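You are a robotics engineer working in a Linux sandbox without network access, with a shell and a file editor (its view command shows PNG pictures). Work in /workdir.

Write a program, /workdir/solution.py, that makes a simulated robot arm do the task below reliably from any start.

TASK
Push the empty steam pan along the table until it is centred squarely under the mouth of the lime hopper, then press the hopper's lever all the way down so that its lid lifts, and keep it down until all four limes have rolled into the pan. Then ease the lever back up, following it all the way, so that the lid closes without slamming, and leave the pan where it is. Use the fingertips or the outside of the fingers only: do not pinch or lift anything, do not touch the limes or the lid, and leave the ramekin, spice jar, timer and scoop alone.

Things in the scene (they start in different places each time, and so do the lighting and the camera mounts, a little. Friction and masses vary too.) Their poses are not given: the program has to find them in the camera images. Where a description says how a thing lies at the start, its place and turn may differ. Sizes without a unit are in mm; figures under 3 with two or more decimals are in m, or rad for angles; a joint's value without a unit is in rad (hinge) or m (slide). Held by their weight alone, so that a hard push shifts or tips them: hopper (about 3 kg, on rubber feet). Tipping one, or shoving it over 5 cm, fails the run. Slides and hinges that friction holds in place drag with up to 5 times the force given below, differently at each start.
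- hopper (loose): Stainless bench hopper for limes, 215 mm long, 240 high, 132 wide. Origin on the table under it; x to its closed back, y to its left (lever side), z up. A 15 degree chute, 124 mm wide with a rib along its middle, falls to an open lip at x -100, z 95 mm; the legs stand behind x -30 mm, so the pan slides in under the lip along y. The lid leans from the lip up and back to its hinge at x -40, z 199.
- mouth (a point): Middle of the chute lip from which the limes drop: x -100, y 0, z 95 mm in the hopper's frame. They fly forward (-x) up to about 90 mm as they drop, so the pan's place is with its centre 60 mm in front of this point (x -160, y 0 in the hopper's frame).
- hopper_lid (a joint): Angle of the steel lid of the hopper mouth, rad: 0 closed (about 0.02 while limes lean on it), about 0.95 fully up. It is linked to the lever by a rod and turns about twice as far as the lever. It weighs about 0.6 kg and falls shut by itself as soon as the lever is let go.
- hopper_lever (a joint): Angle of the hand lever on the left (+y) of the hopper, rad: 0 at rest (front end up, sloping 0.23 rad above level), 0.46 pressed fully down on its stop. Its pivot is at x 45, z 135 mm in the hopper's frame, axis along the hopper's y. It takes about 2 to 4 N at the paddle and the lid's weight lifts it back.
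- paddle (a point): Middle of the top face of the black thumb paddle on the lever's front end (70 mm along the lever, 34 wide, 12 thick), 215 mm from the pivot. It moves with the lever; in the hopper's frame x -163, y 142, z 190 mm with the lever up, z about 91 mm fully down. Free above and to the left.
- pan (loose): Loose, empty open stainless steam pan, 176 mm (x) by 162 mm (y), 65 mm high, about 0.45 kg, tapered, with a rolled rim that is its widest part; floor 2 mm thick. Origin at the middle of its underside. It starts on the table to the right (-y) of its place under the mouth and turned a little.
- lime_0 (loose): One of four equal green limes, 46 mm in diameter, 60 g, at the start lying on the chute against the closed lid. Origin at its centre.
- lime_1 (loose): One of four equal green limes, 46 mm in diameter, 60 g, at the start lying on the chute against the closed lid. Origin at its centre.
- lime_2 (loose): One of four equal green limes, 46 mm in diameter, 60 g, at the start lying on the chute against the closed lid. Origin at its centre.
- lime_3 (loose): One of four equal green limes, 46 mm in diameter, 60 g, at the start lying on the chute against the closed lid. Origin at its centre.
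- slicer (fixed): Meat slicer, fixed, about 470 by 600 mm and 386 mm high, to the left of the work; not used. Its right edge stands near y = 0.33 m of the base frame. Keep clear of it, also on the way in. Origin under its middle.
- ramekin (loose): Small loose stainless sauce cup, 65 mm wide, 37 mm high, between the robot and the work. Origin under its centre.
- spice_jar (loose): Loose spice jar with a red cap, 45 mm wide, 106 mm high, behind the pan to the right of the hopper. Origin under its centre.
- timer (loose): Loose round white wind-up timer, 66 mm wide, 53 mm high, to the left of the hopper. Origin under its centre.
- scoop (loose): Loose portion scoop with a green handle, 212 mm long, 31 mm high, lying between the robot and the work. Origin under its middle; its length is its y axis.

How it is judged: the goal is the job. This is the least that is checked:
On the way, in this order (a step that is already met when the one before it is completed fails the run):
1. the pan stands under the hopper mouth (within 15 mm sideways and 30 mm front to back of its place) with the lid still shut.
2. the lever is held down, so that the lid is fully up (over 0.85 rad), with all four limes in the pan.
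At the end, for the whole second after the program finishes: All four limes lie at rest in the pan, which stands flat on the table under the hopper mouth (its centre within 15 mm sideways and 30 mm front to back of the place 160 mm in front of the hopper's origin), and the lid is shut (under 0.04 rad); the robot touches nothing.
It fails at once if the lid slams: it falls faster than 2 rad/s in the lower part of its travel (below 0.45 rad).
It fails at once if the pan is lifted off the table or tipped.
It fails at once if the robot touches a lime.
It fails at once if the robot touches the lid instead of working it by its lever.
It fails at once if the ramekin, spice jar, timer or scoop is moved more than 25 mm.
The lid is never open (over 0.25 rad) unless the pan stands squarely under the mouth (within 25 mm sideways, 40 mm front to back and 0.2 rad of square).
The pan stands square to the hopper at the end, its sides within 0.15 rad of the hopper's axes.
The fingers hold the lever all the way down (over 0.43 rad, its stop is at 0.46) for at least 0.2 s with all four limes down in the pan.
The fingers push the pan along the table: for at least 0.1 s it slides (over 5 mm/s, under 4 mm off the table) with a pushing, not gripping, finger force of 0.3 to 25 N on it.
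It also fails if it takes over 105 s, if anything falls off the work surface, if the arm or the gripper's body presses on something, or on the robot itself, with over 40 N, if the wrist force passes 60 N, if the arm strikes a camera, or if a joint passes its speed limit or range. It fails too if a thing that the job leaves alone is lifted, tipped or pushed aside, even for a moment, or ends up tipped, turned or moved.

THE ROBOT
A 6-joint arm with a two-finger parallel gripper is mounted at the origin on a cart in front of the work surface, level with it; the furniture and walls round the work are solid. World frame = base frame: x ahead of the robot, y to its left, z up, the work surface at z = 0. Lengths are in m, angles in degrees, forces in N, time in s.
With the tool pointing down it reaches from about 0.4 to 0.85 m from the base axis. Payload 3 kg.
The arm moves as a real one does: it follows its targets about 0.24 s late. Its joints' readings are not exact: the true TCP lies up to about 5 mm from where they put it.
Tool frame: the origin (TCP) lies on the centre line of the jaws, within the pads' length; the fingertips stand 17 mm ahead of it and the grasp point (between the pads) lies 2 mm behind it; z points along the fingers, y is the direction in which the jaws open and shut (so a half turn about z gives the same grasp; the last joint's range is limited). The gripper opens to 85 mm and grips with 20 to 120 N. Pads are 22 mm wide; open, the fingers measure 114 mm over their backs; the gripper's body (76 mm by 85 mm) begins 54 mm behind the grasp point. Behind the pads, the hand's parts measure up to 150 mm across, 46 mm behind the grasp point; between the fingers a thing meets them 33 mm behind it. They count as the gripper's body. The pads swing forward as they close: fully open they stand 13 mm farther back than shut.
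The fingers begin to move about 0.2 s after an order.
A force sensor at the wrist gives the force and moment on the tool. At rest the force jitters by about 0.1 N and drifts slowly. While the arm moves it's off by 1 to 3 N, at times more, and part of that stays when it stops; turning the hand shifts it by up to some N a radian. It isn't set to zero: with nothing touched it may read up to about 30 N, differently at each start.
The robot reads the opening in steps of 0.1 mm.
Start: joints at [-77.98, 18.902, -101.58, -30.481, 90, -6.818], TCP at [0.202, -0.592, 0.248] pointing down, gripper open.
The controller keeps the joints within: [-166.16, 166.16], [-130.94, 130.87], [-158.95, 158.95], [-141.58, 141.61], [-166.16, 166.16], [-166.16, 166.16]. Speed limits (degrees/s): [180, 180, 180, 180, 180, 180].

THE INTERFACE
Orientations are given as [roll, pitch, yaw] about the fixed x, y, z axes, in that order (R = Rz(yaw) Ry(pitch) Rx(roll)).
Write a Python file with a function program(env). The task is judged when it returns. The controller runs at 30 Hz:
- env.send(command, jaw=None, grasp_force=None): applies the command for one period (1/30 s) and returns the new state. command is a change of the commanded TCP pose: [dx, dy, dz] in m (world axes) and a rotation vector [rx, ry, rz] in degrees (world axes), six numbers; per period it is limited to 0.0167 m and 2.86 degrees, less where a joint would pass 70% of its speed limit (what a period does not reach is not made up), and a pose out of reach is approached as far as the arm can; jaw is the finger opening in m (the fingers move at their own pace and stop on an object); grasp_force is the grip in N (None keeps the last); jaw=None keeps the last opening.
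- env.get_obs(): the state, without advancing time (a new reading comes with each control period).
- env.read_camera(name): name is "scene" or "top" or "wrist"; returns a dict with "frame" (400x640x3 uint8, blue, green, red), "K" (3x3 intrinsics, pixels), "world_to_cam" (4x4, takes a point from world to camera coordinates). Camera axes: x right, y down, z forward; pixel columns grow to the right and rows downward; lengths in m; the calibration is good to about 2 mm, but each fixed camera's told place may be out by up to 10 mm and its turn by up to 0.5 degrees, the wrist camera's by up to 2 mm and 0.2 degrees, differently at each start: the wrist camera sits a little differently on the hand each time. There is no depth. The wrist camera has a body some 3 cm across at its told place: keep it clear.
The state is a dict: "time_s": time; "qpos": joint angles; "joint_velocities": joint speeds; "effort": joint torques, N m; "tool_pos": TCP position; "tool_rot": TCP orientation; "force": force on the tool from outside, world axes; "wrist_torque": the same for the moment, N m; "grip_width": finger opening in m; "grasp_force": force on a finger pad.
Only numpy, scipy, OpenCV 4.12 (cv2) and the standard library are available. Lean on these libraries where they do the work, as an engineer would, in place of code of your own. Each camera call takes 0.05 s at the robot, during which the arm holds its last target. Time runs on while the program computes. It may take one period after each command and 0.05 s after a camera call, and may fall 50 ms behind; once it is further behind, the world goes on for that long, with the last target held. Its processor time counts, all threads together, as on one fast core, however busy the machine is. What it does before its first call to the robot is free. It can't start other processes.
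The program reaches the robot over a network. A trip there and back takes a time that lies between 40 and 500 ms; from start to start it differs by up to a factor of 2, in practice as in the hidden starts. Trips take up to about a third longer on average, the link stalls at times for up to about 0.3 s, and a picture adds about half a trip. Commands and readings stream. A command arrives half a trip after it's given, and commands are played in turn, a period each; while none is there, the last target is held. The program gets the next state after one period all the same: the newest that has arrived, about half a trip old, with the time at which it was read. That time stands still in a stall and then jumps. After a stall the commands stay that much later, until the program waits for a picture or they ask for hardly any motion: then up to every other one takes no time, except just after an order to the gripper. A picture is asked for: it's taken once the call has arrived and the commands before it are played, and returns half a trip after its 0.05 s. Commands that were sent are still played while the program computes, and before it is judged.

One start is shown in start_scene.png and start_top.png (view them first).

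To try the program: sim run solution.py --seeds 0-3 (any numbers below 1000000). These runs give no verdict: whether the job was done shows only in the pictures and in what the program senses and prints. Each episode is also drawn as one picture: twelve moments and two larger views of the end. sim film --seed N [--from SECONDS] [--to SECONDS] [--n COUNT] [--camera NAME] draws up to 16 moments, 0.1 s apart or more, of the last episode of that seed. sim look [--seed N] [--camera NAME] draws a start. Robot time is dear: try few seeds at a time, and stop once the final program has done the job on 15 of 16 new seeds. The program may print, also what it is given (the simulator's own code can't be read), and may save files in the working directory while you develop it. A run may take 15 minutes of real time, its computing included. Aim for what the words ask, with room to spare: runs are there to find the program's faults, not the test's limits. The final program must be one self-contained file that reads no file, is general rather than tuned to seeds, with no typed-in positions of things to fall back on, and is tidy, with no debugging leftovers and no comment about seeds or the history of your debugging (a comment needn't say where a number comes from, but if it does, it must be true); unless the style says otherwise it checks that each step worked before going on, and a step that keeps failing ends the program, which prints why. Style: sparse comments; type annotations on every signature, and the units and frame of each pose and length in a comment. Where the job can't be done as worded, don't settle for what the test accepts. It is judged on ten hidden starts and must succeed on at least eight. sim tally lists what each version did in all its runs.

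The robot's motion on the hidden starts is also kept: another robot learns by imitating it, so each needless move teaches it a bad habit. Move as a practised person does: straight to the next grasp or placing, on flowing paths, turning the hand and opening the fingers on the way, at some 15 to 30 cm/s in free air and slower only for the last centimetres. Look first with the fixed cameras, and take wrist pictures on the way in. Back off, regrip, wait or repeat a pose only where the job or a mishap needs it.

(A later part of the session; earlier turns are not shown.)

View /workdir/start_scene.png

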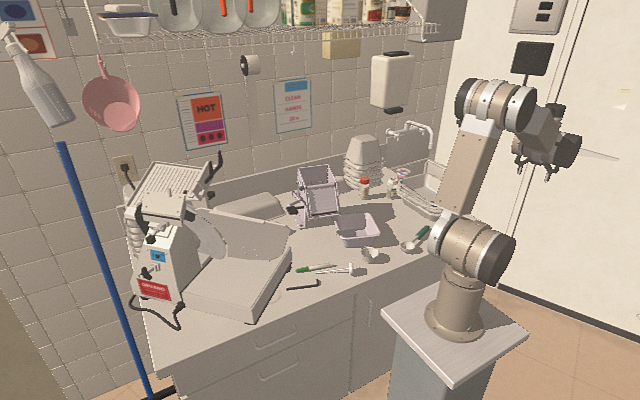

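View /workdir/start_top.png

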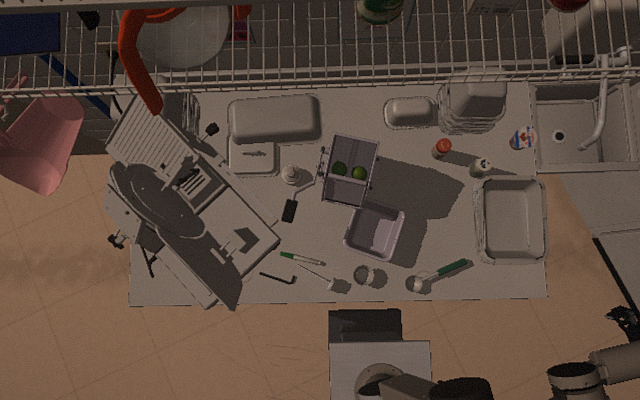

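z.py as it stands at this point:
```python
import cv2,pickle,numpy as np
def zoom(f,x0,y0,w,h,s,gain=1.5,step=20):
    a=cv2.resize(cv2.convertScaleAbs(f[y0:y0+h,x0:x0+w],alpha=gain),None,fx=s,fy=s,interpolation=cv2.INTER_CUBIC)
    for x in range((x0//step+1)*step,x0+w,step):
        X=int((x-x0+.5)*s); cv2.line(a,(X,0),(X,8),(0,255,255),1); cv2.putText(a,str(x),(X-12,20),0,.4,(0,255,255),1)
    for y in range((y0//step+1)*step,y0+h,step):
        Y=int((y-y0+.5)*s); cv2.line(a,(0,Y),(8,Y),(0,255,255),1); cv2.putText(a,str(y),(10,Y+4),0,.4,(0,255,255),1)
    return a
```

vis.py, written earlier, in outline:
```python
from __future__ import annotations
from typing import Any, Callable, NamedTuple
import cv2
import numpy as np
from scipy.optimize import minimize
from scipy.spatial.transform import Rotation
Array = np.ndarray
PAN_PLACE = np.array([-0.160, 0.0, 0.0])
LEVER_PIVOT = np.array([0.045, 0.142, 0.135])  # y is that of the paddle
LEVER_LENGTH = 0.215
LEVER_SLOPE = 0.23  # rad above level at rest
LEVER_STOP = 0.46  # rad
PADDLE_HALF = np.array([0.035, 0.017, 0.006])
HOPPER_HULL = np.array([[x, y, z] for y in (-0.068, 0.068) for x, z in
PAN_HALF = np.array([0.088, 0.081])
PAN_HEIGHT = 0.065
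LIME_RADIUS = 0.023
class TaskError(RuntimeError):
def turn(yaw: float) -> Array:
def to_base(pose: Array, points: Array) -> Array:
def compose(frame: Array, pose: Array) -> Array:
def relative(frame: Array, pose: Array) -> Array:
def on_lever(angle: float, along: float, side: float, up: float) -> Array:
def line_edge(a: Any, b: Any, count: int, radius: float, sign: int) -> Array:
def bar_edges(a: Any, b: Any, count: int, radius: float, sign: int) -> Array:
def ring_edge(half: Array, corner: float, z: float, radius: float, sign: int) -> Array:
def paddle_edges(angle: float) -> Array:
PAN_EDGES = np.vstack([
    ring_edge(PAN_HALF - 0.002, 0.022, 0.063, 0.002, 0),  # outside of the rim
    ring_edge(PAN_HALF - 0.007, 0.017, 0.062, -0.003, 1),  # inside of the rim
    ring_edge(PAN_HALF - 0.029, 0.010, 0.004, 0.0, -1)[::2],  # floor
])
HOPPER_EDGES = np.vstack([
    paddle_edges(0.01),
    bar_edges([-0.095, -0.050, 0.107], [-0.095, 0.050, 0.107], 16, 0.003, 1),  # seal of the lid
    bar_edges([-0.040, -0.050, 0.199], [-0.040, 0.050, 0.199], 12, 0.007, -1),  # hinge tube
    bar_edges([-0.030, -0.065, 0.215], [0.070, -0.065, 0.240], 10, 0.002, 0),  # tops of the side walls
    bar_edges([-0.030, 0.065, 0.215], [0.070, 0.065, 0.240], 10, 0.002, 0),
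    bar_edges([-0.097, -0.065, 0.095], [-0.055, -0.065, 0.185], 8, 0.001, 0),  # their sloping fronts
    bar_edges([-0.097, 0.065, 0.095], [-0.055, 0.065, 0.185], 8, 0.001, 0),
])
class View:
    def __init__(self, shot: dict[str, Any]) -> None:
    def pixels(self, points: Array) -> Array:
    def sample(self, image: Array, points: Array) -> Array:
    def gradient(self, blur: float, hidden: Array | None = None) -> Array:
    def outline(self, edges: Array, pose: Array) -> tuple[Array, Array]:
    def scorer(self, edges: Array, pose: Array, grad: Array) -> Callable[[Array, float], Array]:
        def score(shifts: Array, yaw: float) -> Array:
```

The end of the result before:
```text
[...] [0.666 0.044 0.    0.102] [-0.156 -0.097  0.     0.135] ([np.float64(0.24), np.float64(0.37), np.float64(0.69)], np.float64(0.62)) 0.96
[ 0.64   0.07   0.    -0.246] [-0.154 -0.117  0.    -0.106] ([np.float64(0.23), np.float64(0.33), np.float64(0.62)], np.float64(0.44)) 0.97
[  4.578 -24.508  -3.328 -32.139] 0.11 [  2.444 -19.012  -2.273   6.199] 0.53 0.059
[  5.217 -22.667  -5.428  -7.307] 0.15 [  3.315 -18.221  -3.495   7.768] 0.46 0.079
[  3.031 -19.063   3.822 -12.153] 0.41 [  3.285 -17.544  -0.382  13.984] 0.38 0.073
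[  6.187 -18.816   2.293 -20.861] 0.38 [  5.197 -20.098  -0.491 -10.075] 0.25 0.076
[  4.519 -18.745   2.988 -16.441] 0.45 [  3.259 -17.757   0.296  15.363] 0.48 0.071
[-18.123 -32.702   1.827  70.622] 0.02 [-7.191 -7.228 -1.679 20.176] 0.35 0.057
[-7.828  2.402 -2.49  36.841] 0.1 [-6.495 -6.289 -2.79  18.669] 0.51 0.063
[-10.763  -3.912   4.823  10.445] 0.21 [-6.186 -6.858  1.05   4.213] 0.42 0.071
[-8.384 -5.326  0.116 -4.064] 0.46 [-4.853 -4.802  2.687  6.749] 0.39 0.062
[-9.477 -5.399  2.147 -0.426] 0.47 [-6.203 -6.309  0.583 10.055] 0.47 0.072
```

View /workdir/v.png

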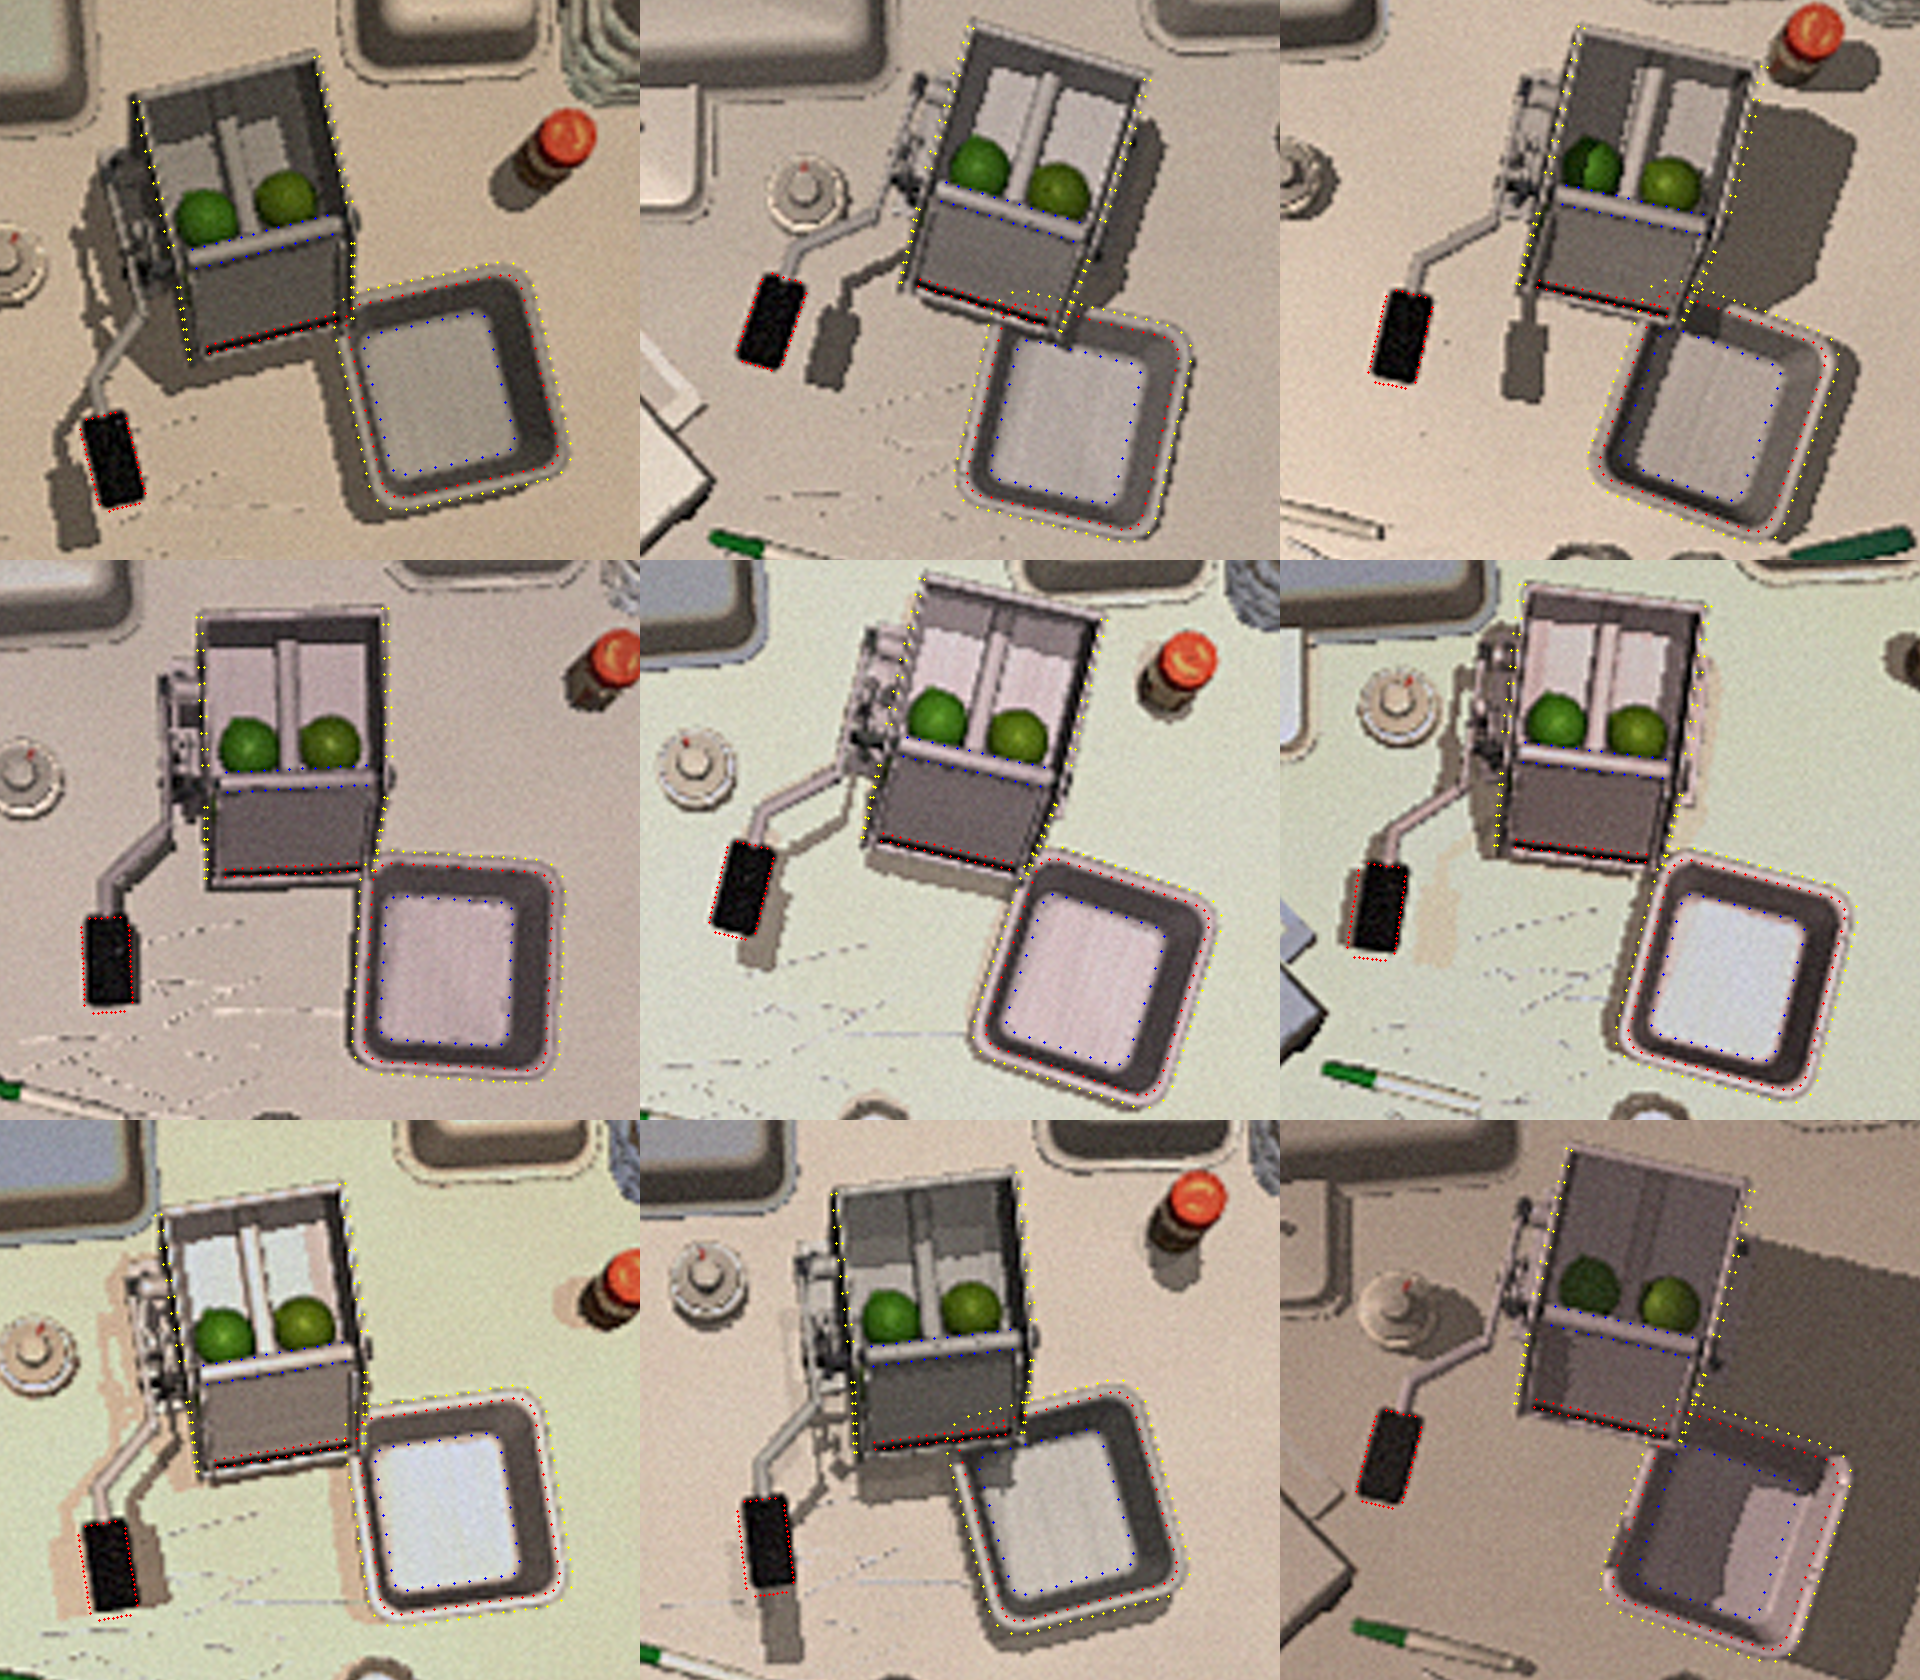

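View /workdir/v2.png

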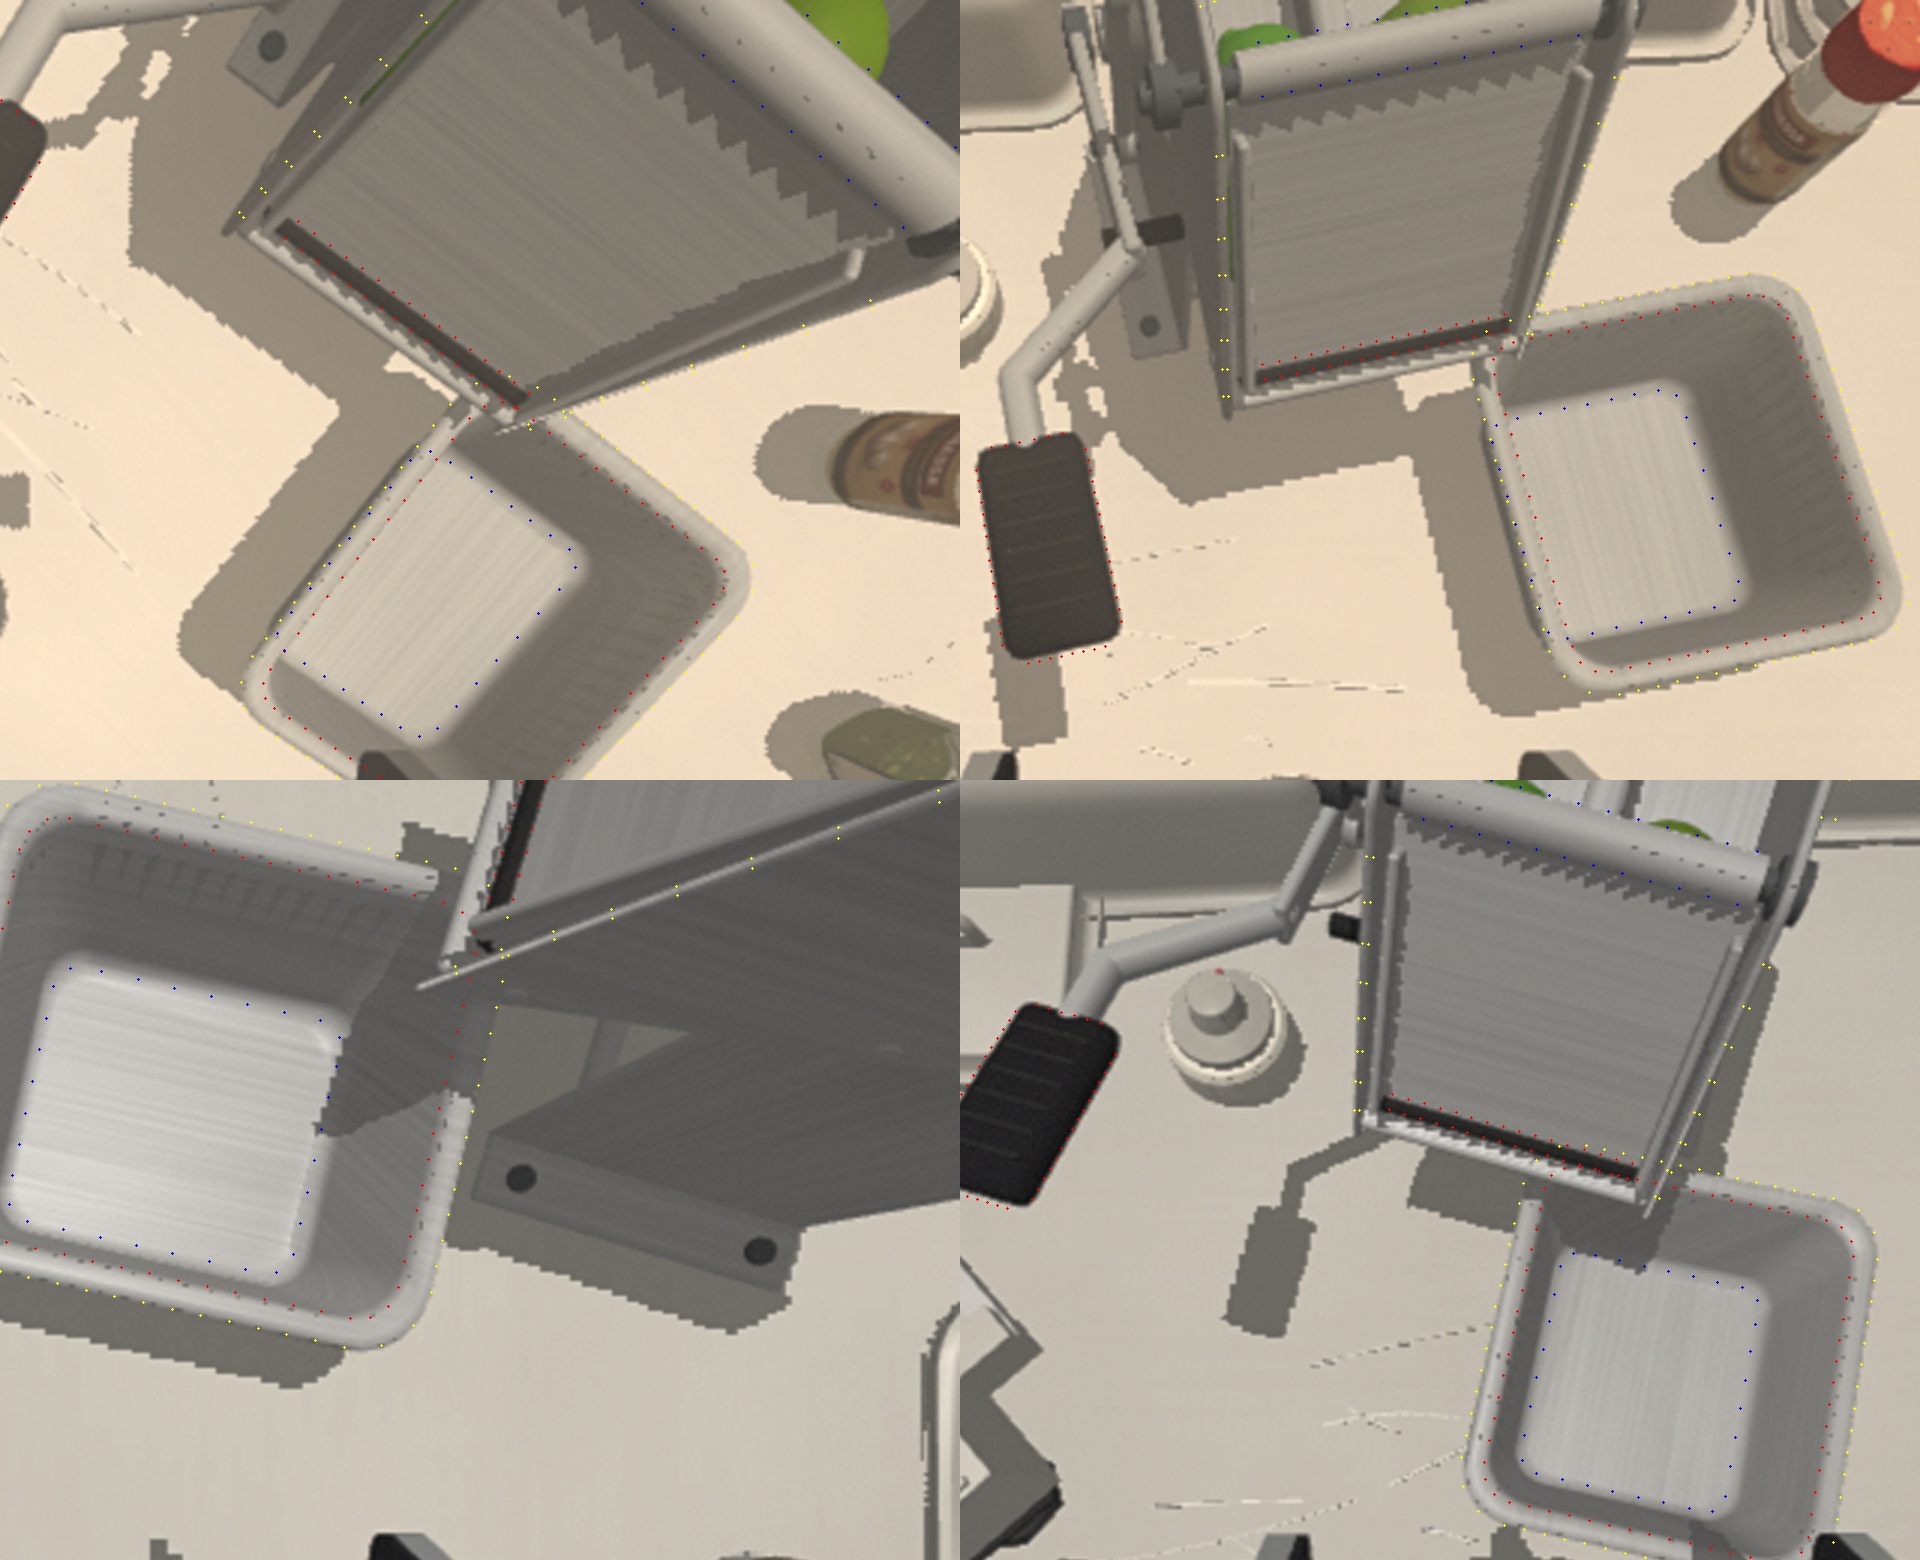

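```bash
cd /workdir; python3 -c "
from z import *
np.set_printoptions(precision=4,suppress=True)
d=pickle.load(open('d/q0.pkl','rb')); L=d['log']
for p,a,o in L[184:252:3]: print(round(o['time_s'],3),p,o['tool_pos'],np.round(o['force'],1))
from vis import *
# rectify scene/top at candidate heights
ims=[]
for c in (d['scene'],d['top']):
    v=View(c); f=cv2.resize(c['frame'],None,fx=3,fy=3,interpolation=cv2.INTER_CUBIC)
    for (x,y) in ((0.5,0.33),(0.6,0.42),(0.42,-0.35),(0.62,-0.35)):
        for z in (0,.05,.1,.15,.2):
            q=(v.pixels(np.array([x,y,z]))+.5)*3; cv2.circle(f,(int(q[0]),int(q[1])),3,(0,0,255) if z else (255,0,0),-1)
    ims.append(f[300:1050,300:1800])
cv2.imwrite('v.png',np.vstack(ims))
"
```

View /workdir/v.png

```text
7.475 [ 0.48   -0.1198  0.2001] [ 0.4801 -0.1202  0.2006] [-1.4 -2.  -2. ]
7.583 [ 0.4798 -0.1162  0.2018] [ 0.4801 -0.1202  0.2006] [-1.5 -2.1 -2.1]
7.675 [ 0.4793 -0.1089  0.2052] [ 0.48   -0.1202  0.2005] [-1.3 -2.3 -2.1]
7.775 [ 0.4787 -0.0985  0.2101] [ 0.4797 -0.12    0.2001] [-1.2 -2.3 -1.5]
7.875 [ 0.478  -0.0856  0.2162] [ 0.4788 -0.1187  0.1993] [-1.6 -2.4 -3.1]
7.975 [ 0.4771 -0.0708  0.2231] [ 0.4789 -0.1129  0.202 ] [-1.  -2.2 -1.7]
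8.075 [ 0.4762 -0.0547  0.2307] [ 0.4786 -0.1045  0.206 ] [-2.9 -1.4 -1.9]
8.175 [ 0.4752 -0.0378  0.2387] [ 0.4781 -0.0935  0.2112] [-1.4 -2.5 -2.3]
8.275 [ 0.4742 -0.0209  0.2466] [ 0.4776 -0.0803  0.2174] [-2.1 -1.9 -2. ]
8.375 [ 0.4732 -0.0045  0.2544] [ 0.4769 -0.0654  0.2244] [-1.  -2.  -0.3]
8.475 [0.4723 0.0109 0.2616] [ 0.4762 -0.0495  0.2319] [-0.3 -1.3 -4.5]
8.575 [0.4715 0.0245 0.268 ] [ 0.4768 -0.0336  0.2411] [ 0.9 -1.1 -2.9]
8.675 [0.4708 0.0358 0.2733] [ 0.4739 -0.0168  0.246 ] [-1.5 -1.8 -4.9]
8.775 [0.4703 0.0442 0.2773] [ 0.4721 -0.0012  0.2517] [ 0.5 -1.7 -2.9]
8.875 [0.4701 0.049  0.2795] [0.4714 0.0129 0.2583] [-0.1 -2.1 -2.7]
9.2 [0.47 0.05 0.28] [0.4696 0.0422 0.2721] [ 1.1 -1.  -2. ]
9.3 [0.47 0.05 0.28] [0.4694 0.0453 0.2745] [ 0.9 -0.8 -3. ]
9.4 [0.47 0.05 0.28] [0.4697 0.0473 0.277 ] [ 0.3 -1.3 -3.5]
9.5 [0.47 0.05 0.28] [0.4698 0.0486 0.2786] [ 0.7 -1.7 -3.3]
9.6 [0.47 0.05 0.28] [0.4699 0.0492 0.2795] [ 0.6 -1.3 -2.7]
9.7 [0.47 0.05 0.28] [0.47   0.0496 0.28  ] [ 0.9 -1.5 -2.7]
9.8 [0.47 0.05 0.28] [0.47   0.0497 0.2802] [ 0.5 -1.7 -2.5]
10.133 [0.4702 0.0509 0.28  ] [0.47   0.0498 0.2805] [ 0.4 -1.6 -2.8]
```

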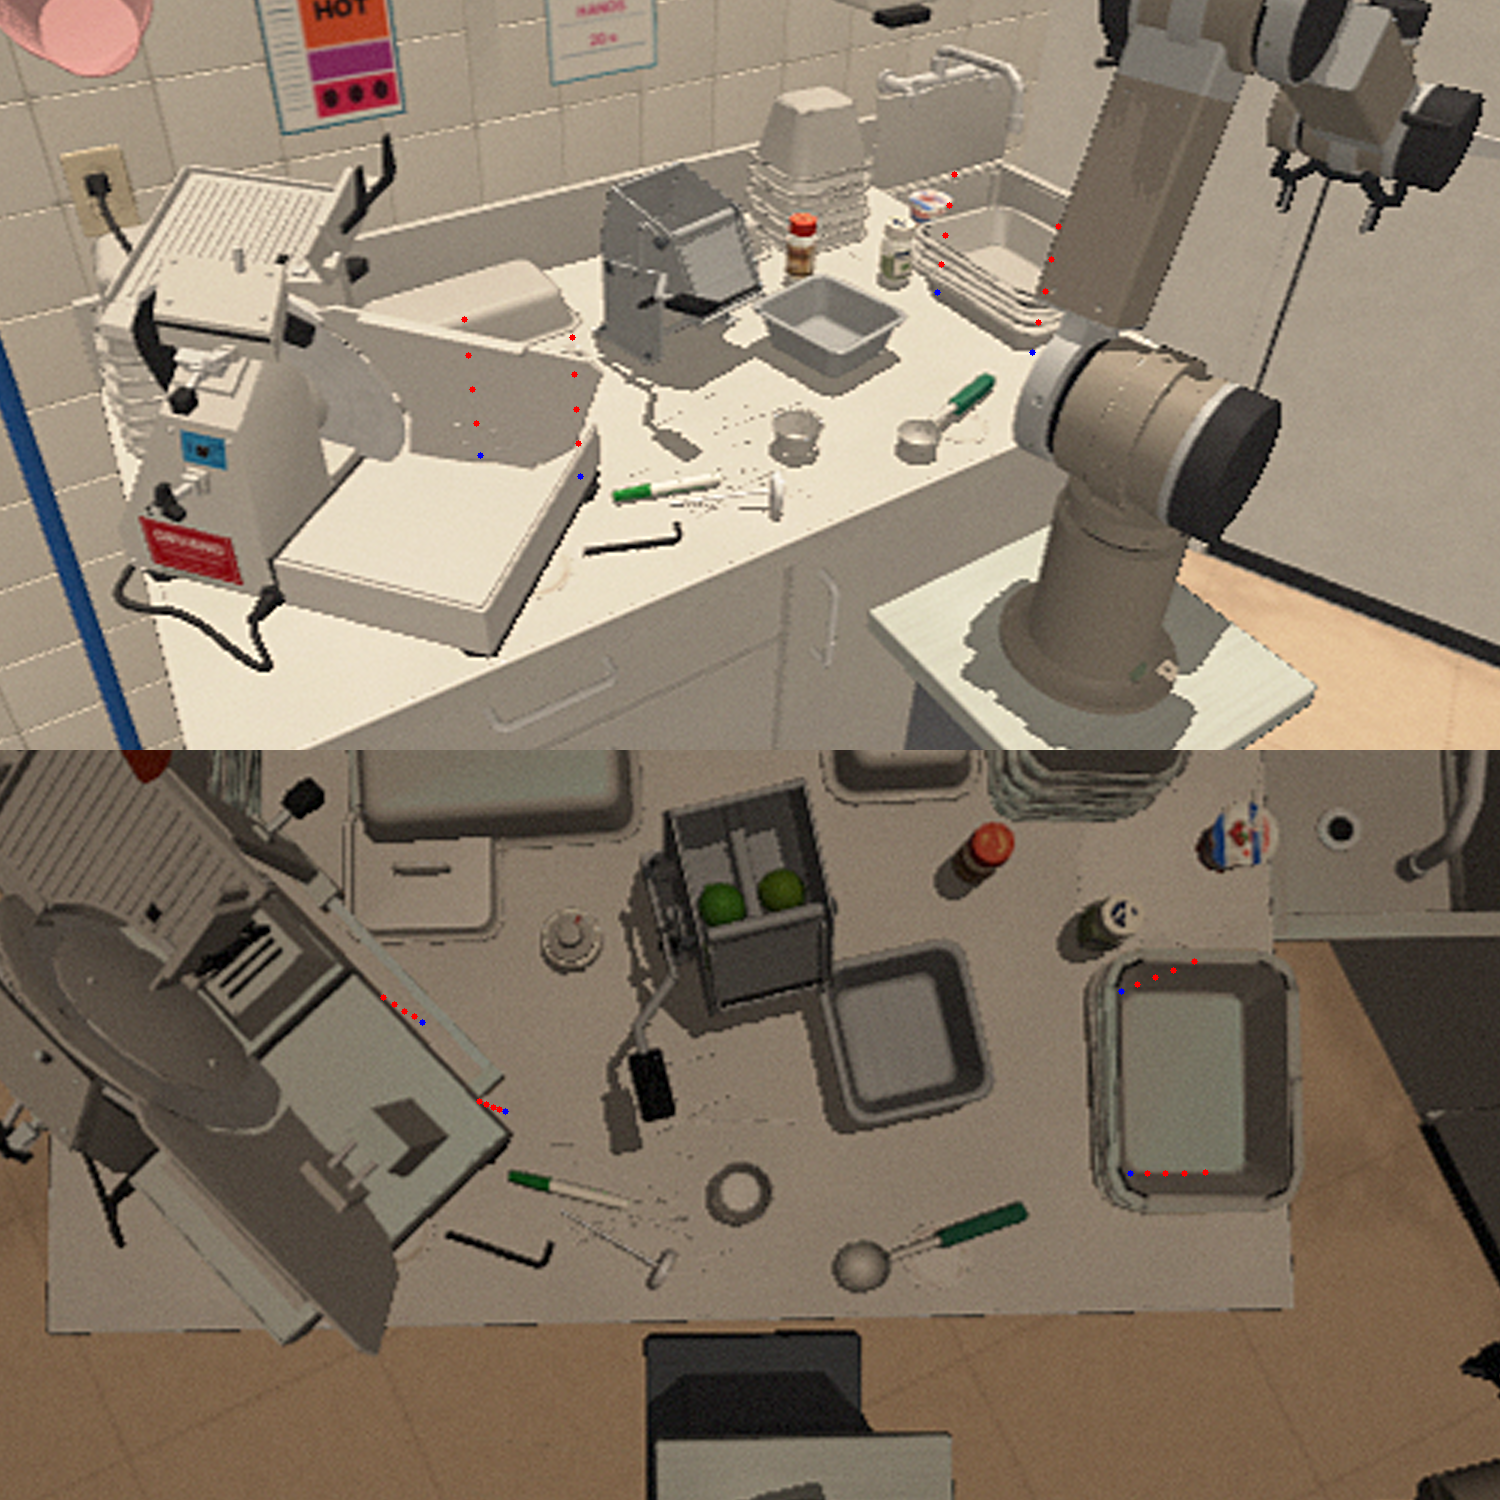

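```bash
cd /workdir; sim look --seed 7 --camera scene; python3 -c "
from z import *
import glob,os
d=[pickle.load(open(f'd/q{k}.pkl','rb')) for k in (0,1)]
f=max(glob.glob('pics/look*'),key=os.path.getmtime)
cv2.imwrite('v.png',np.vstack([np.hstack([zoom(d[0]['w'][3]['frame'],60,0,240,220,4,1.2),zoom(d[0]['w'][4]['frame'],0,40,240,220,4,1.2)]),np.hstack([zoom(cv2.imread('pics/look_6.png'),200,120,160,140,6),zoom(cv2.imread(f),180,150,160,140,6,1)])]))
"
```

View /workdir/v.png

```text
picture: /workdir/pics/look_10.png
```

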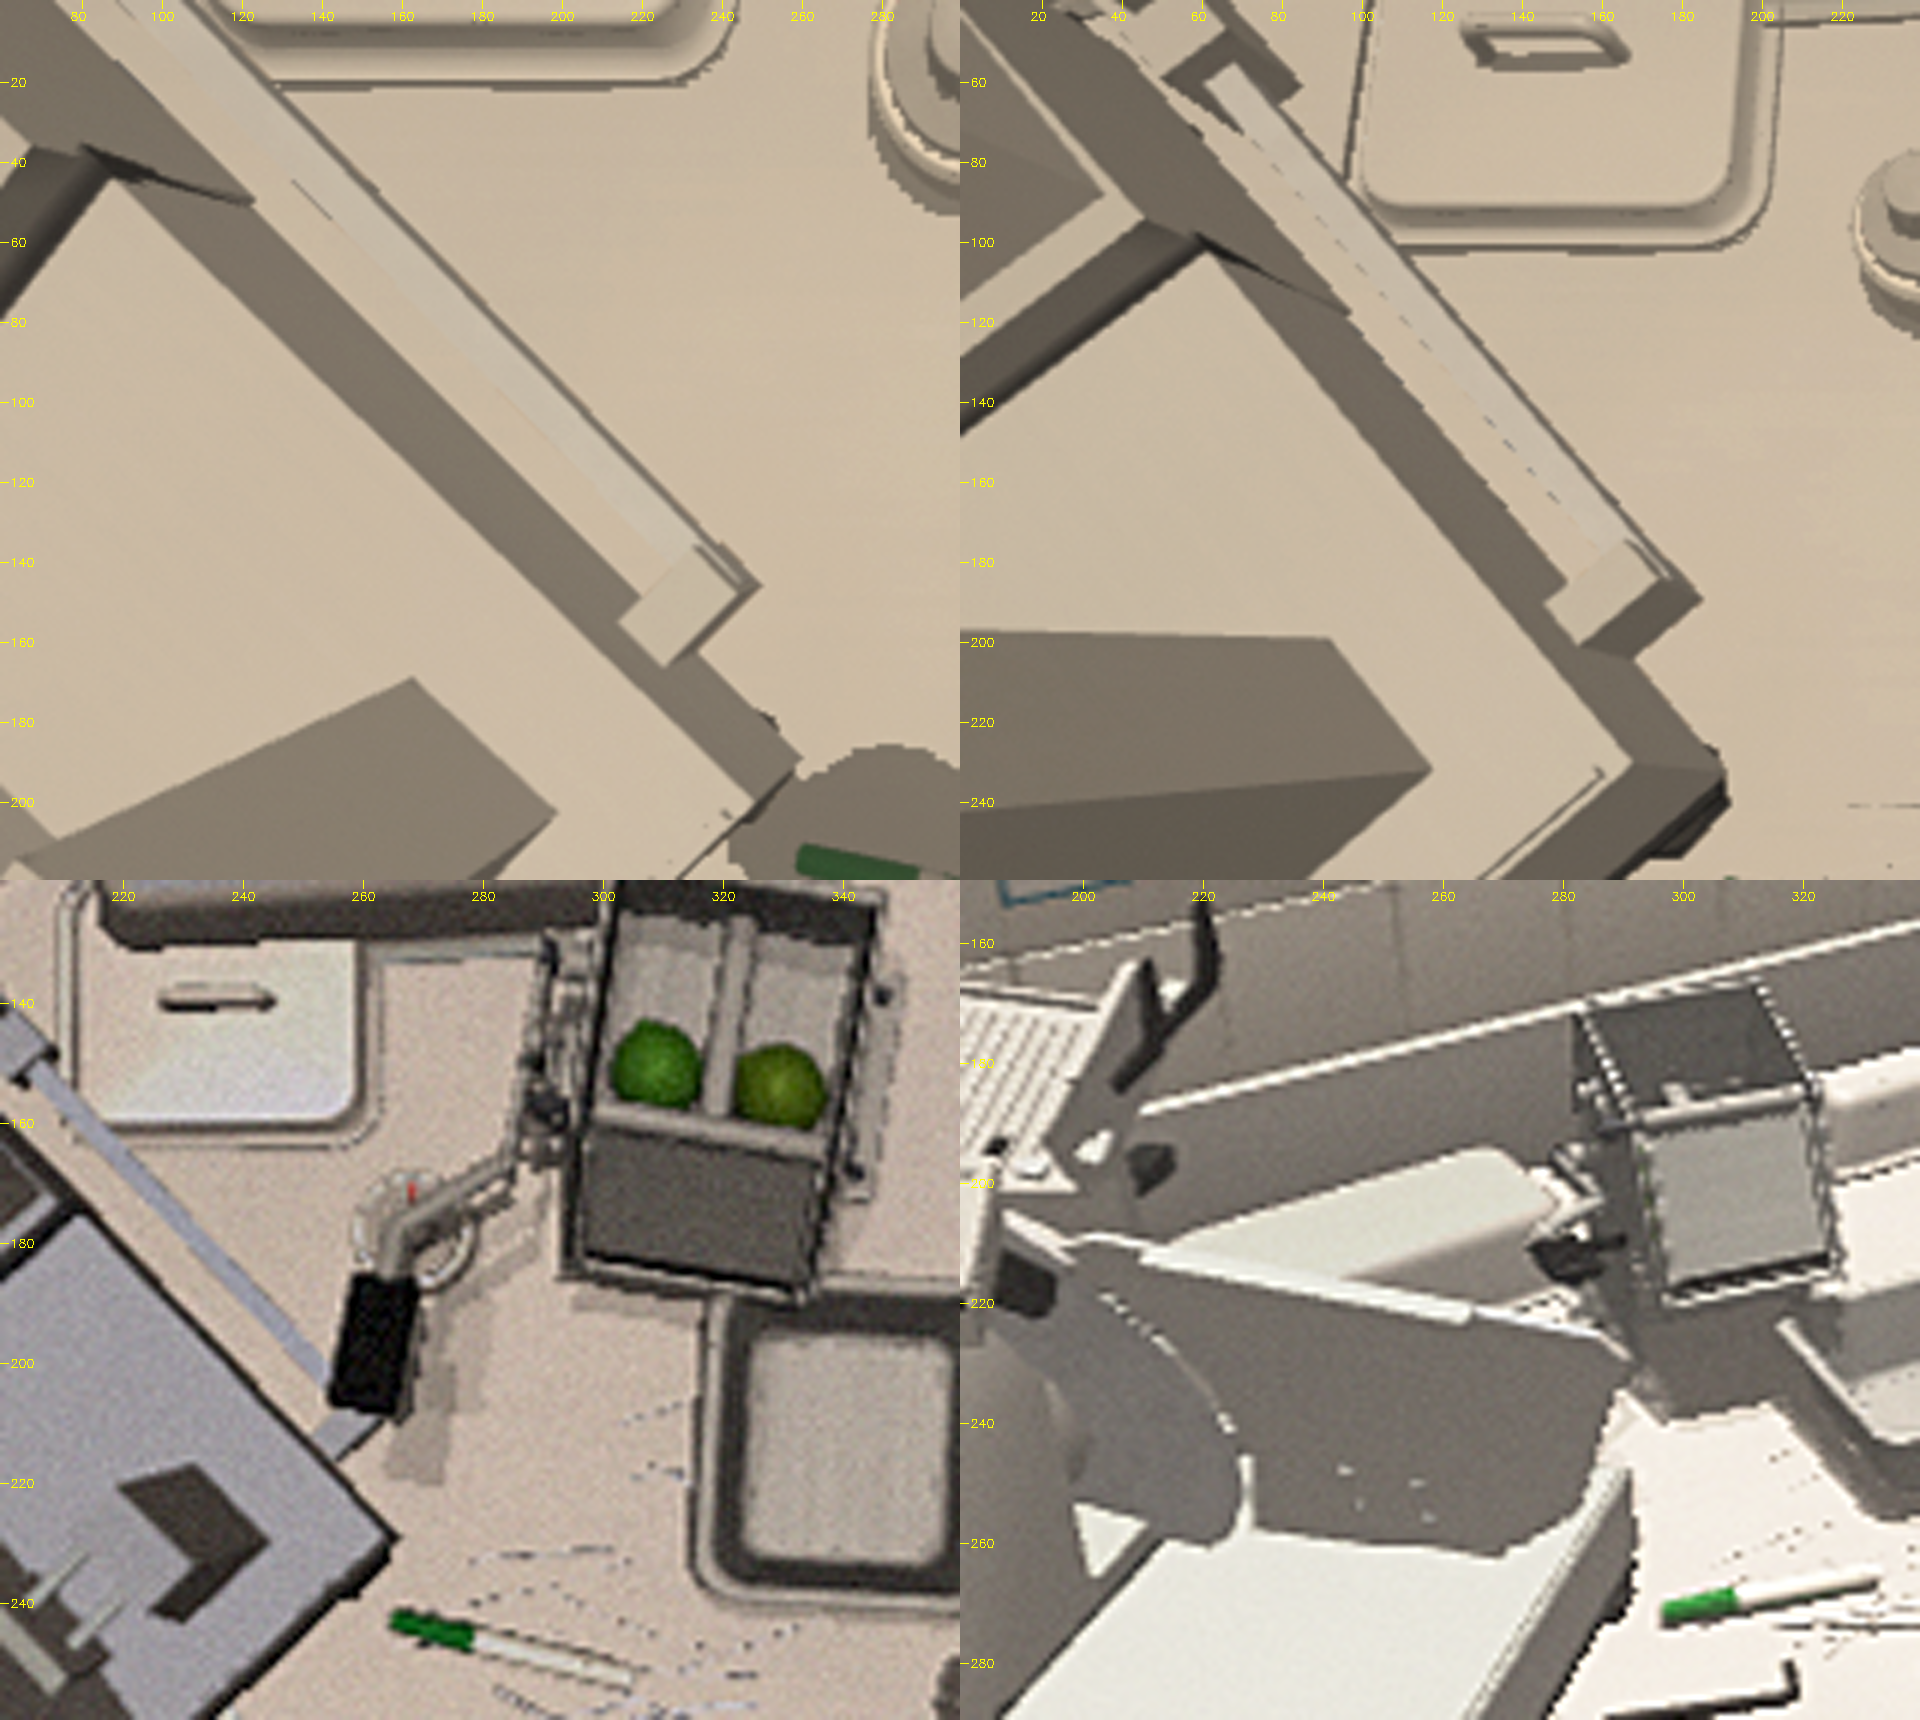

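```bash
cd /workdir; sed -n 1,13p tri.py > tri2.py; cat >> tri2.py <<'E'
off[3]=(60,0);off[4]=(0,40)
for a,b in (((738,593),(697,578)),((752,800),(672,762)),((557,813),(473,770)),((412,678),(370,638)),((110,175),(250,250))):
    p,e=tri((3,*a),(4,*b)); print(p*1000,e*1000)
E
python3 tri2.py
```

```text
  File "/workdir/tri2.py", line 14
    off[3]=(60,0);off[4]=(0,40)
    ^^^
IndentationError: expected an indented block after function definition on line 13
```

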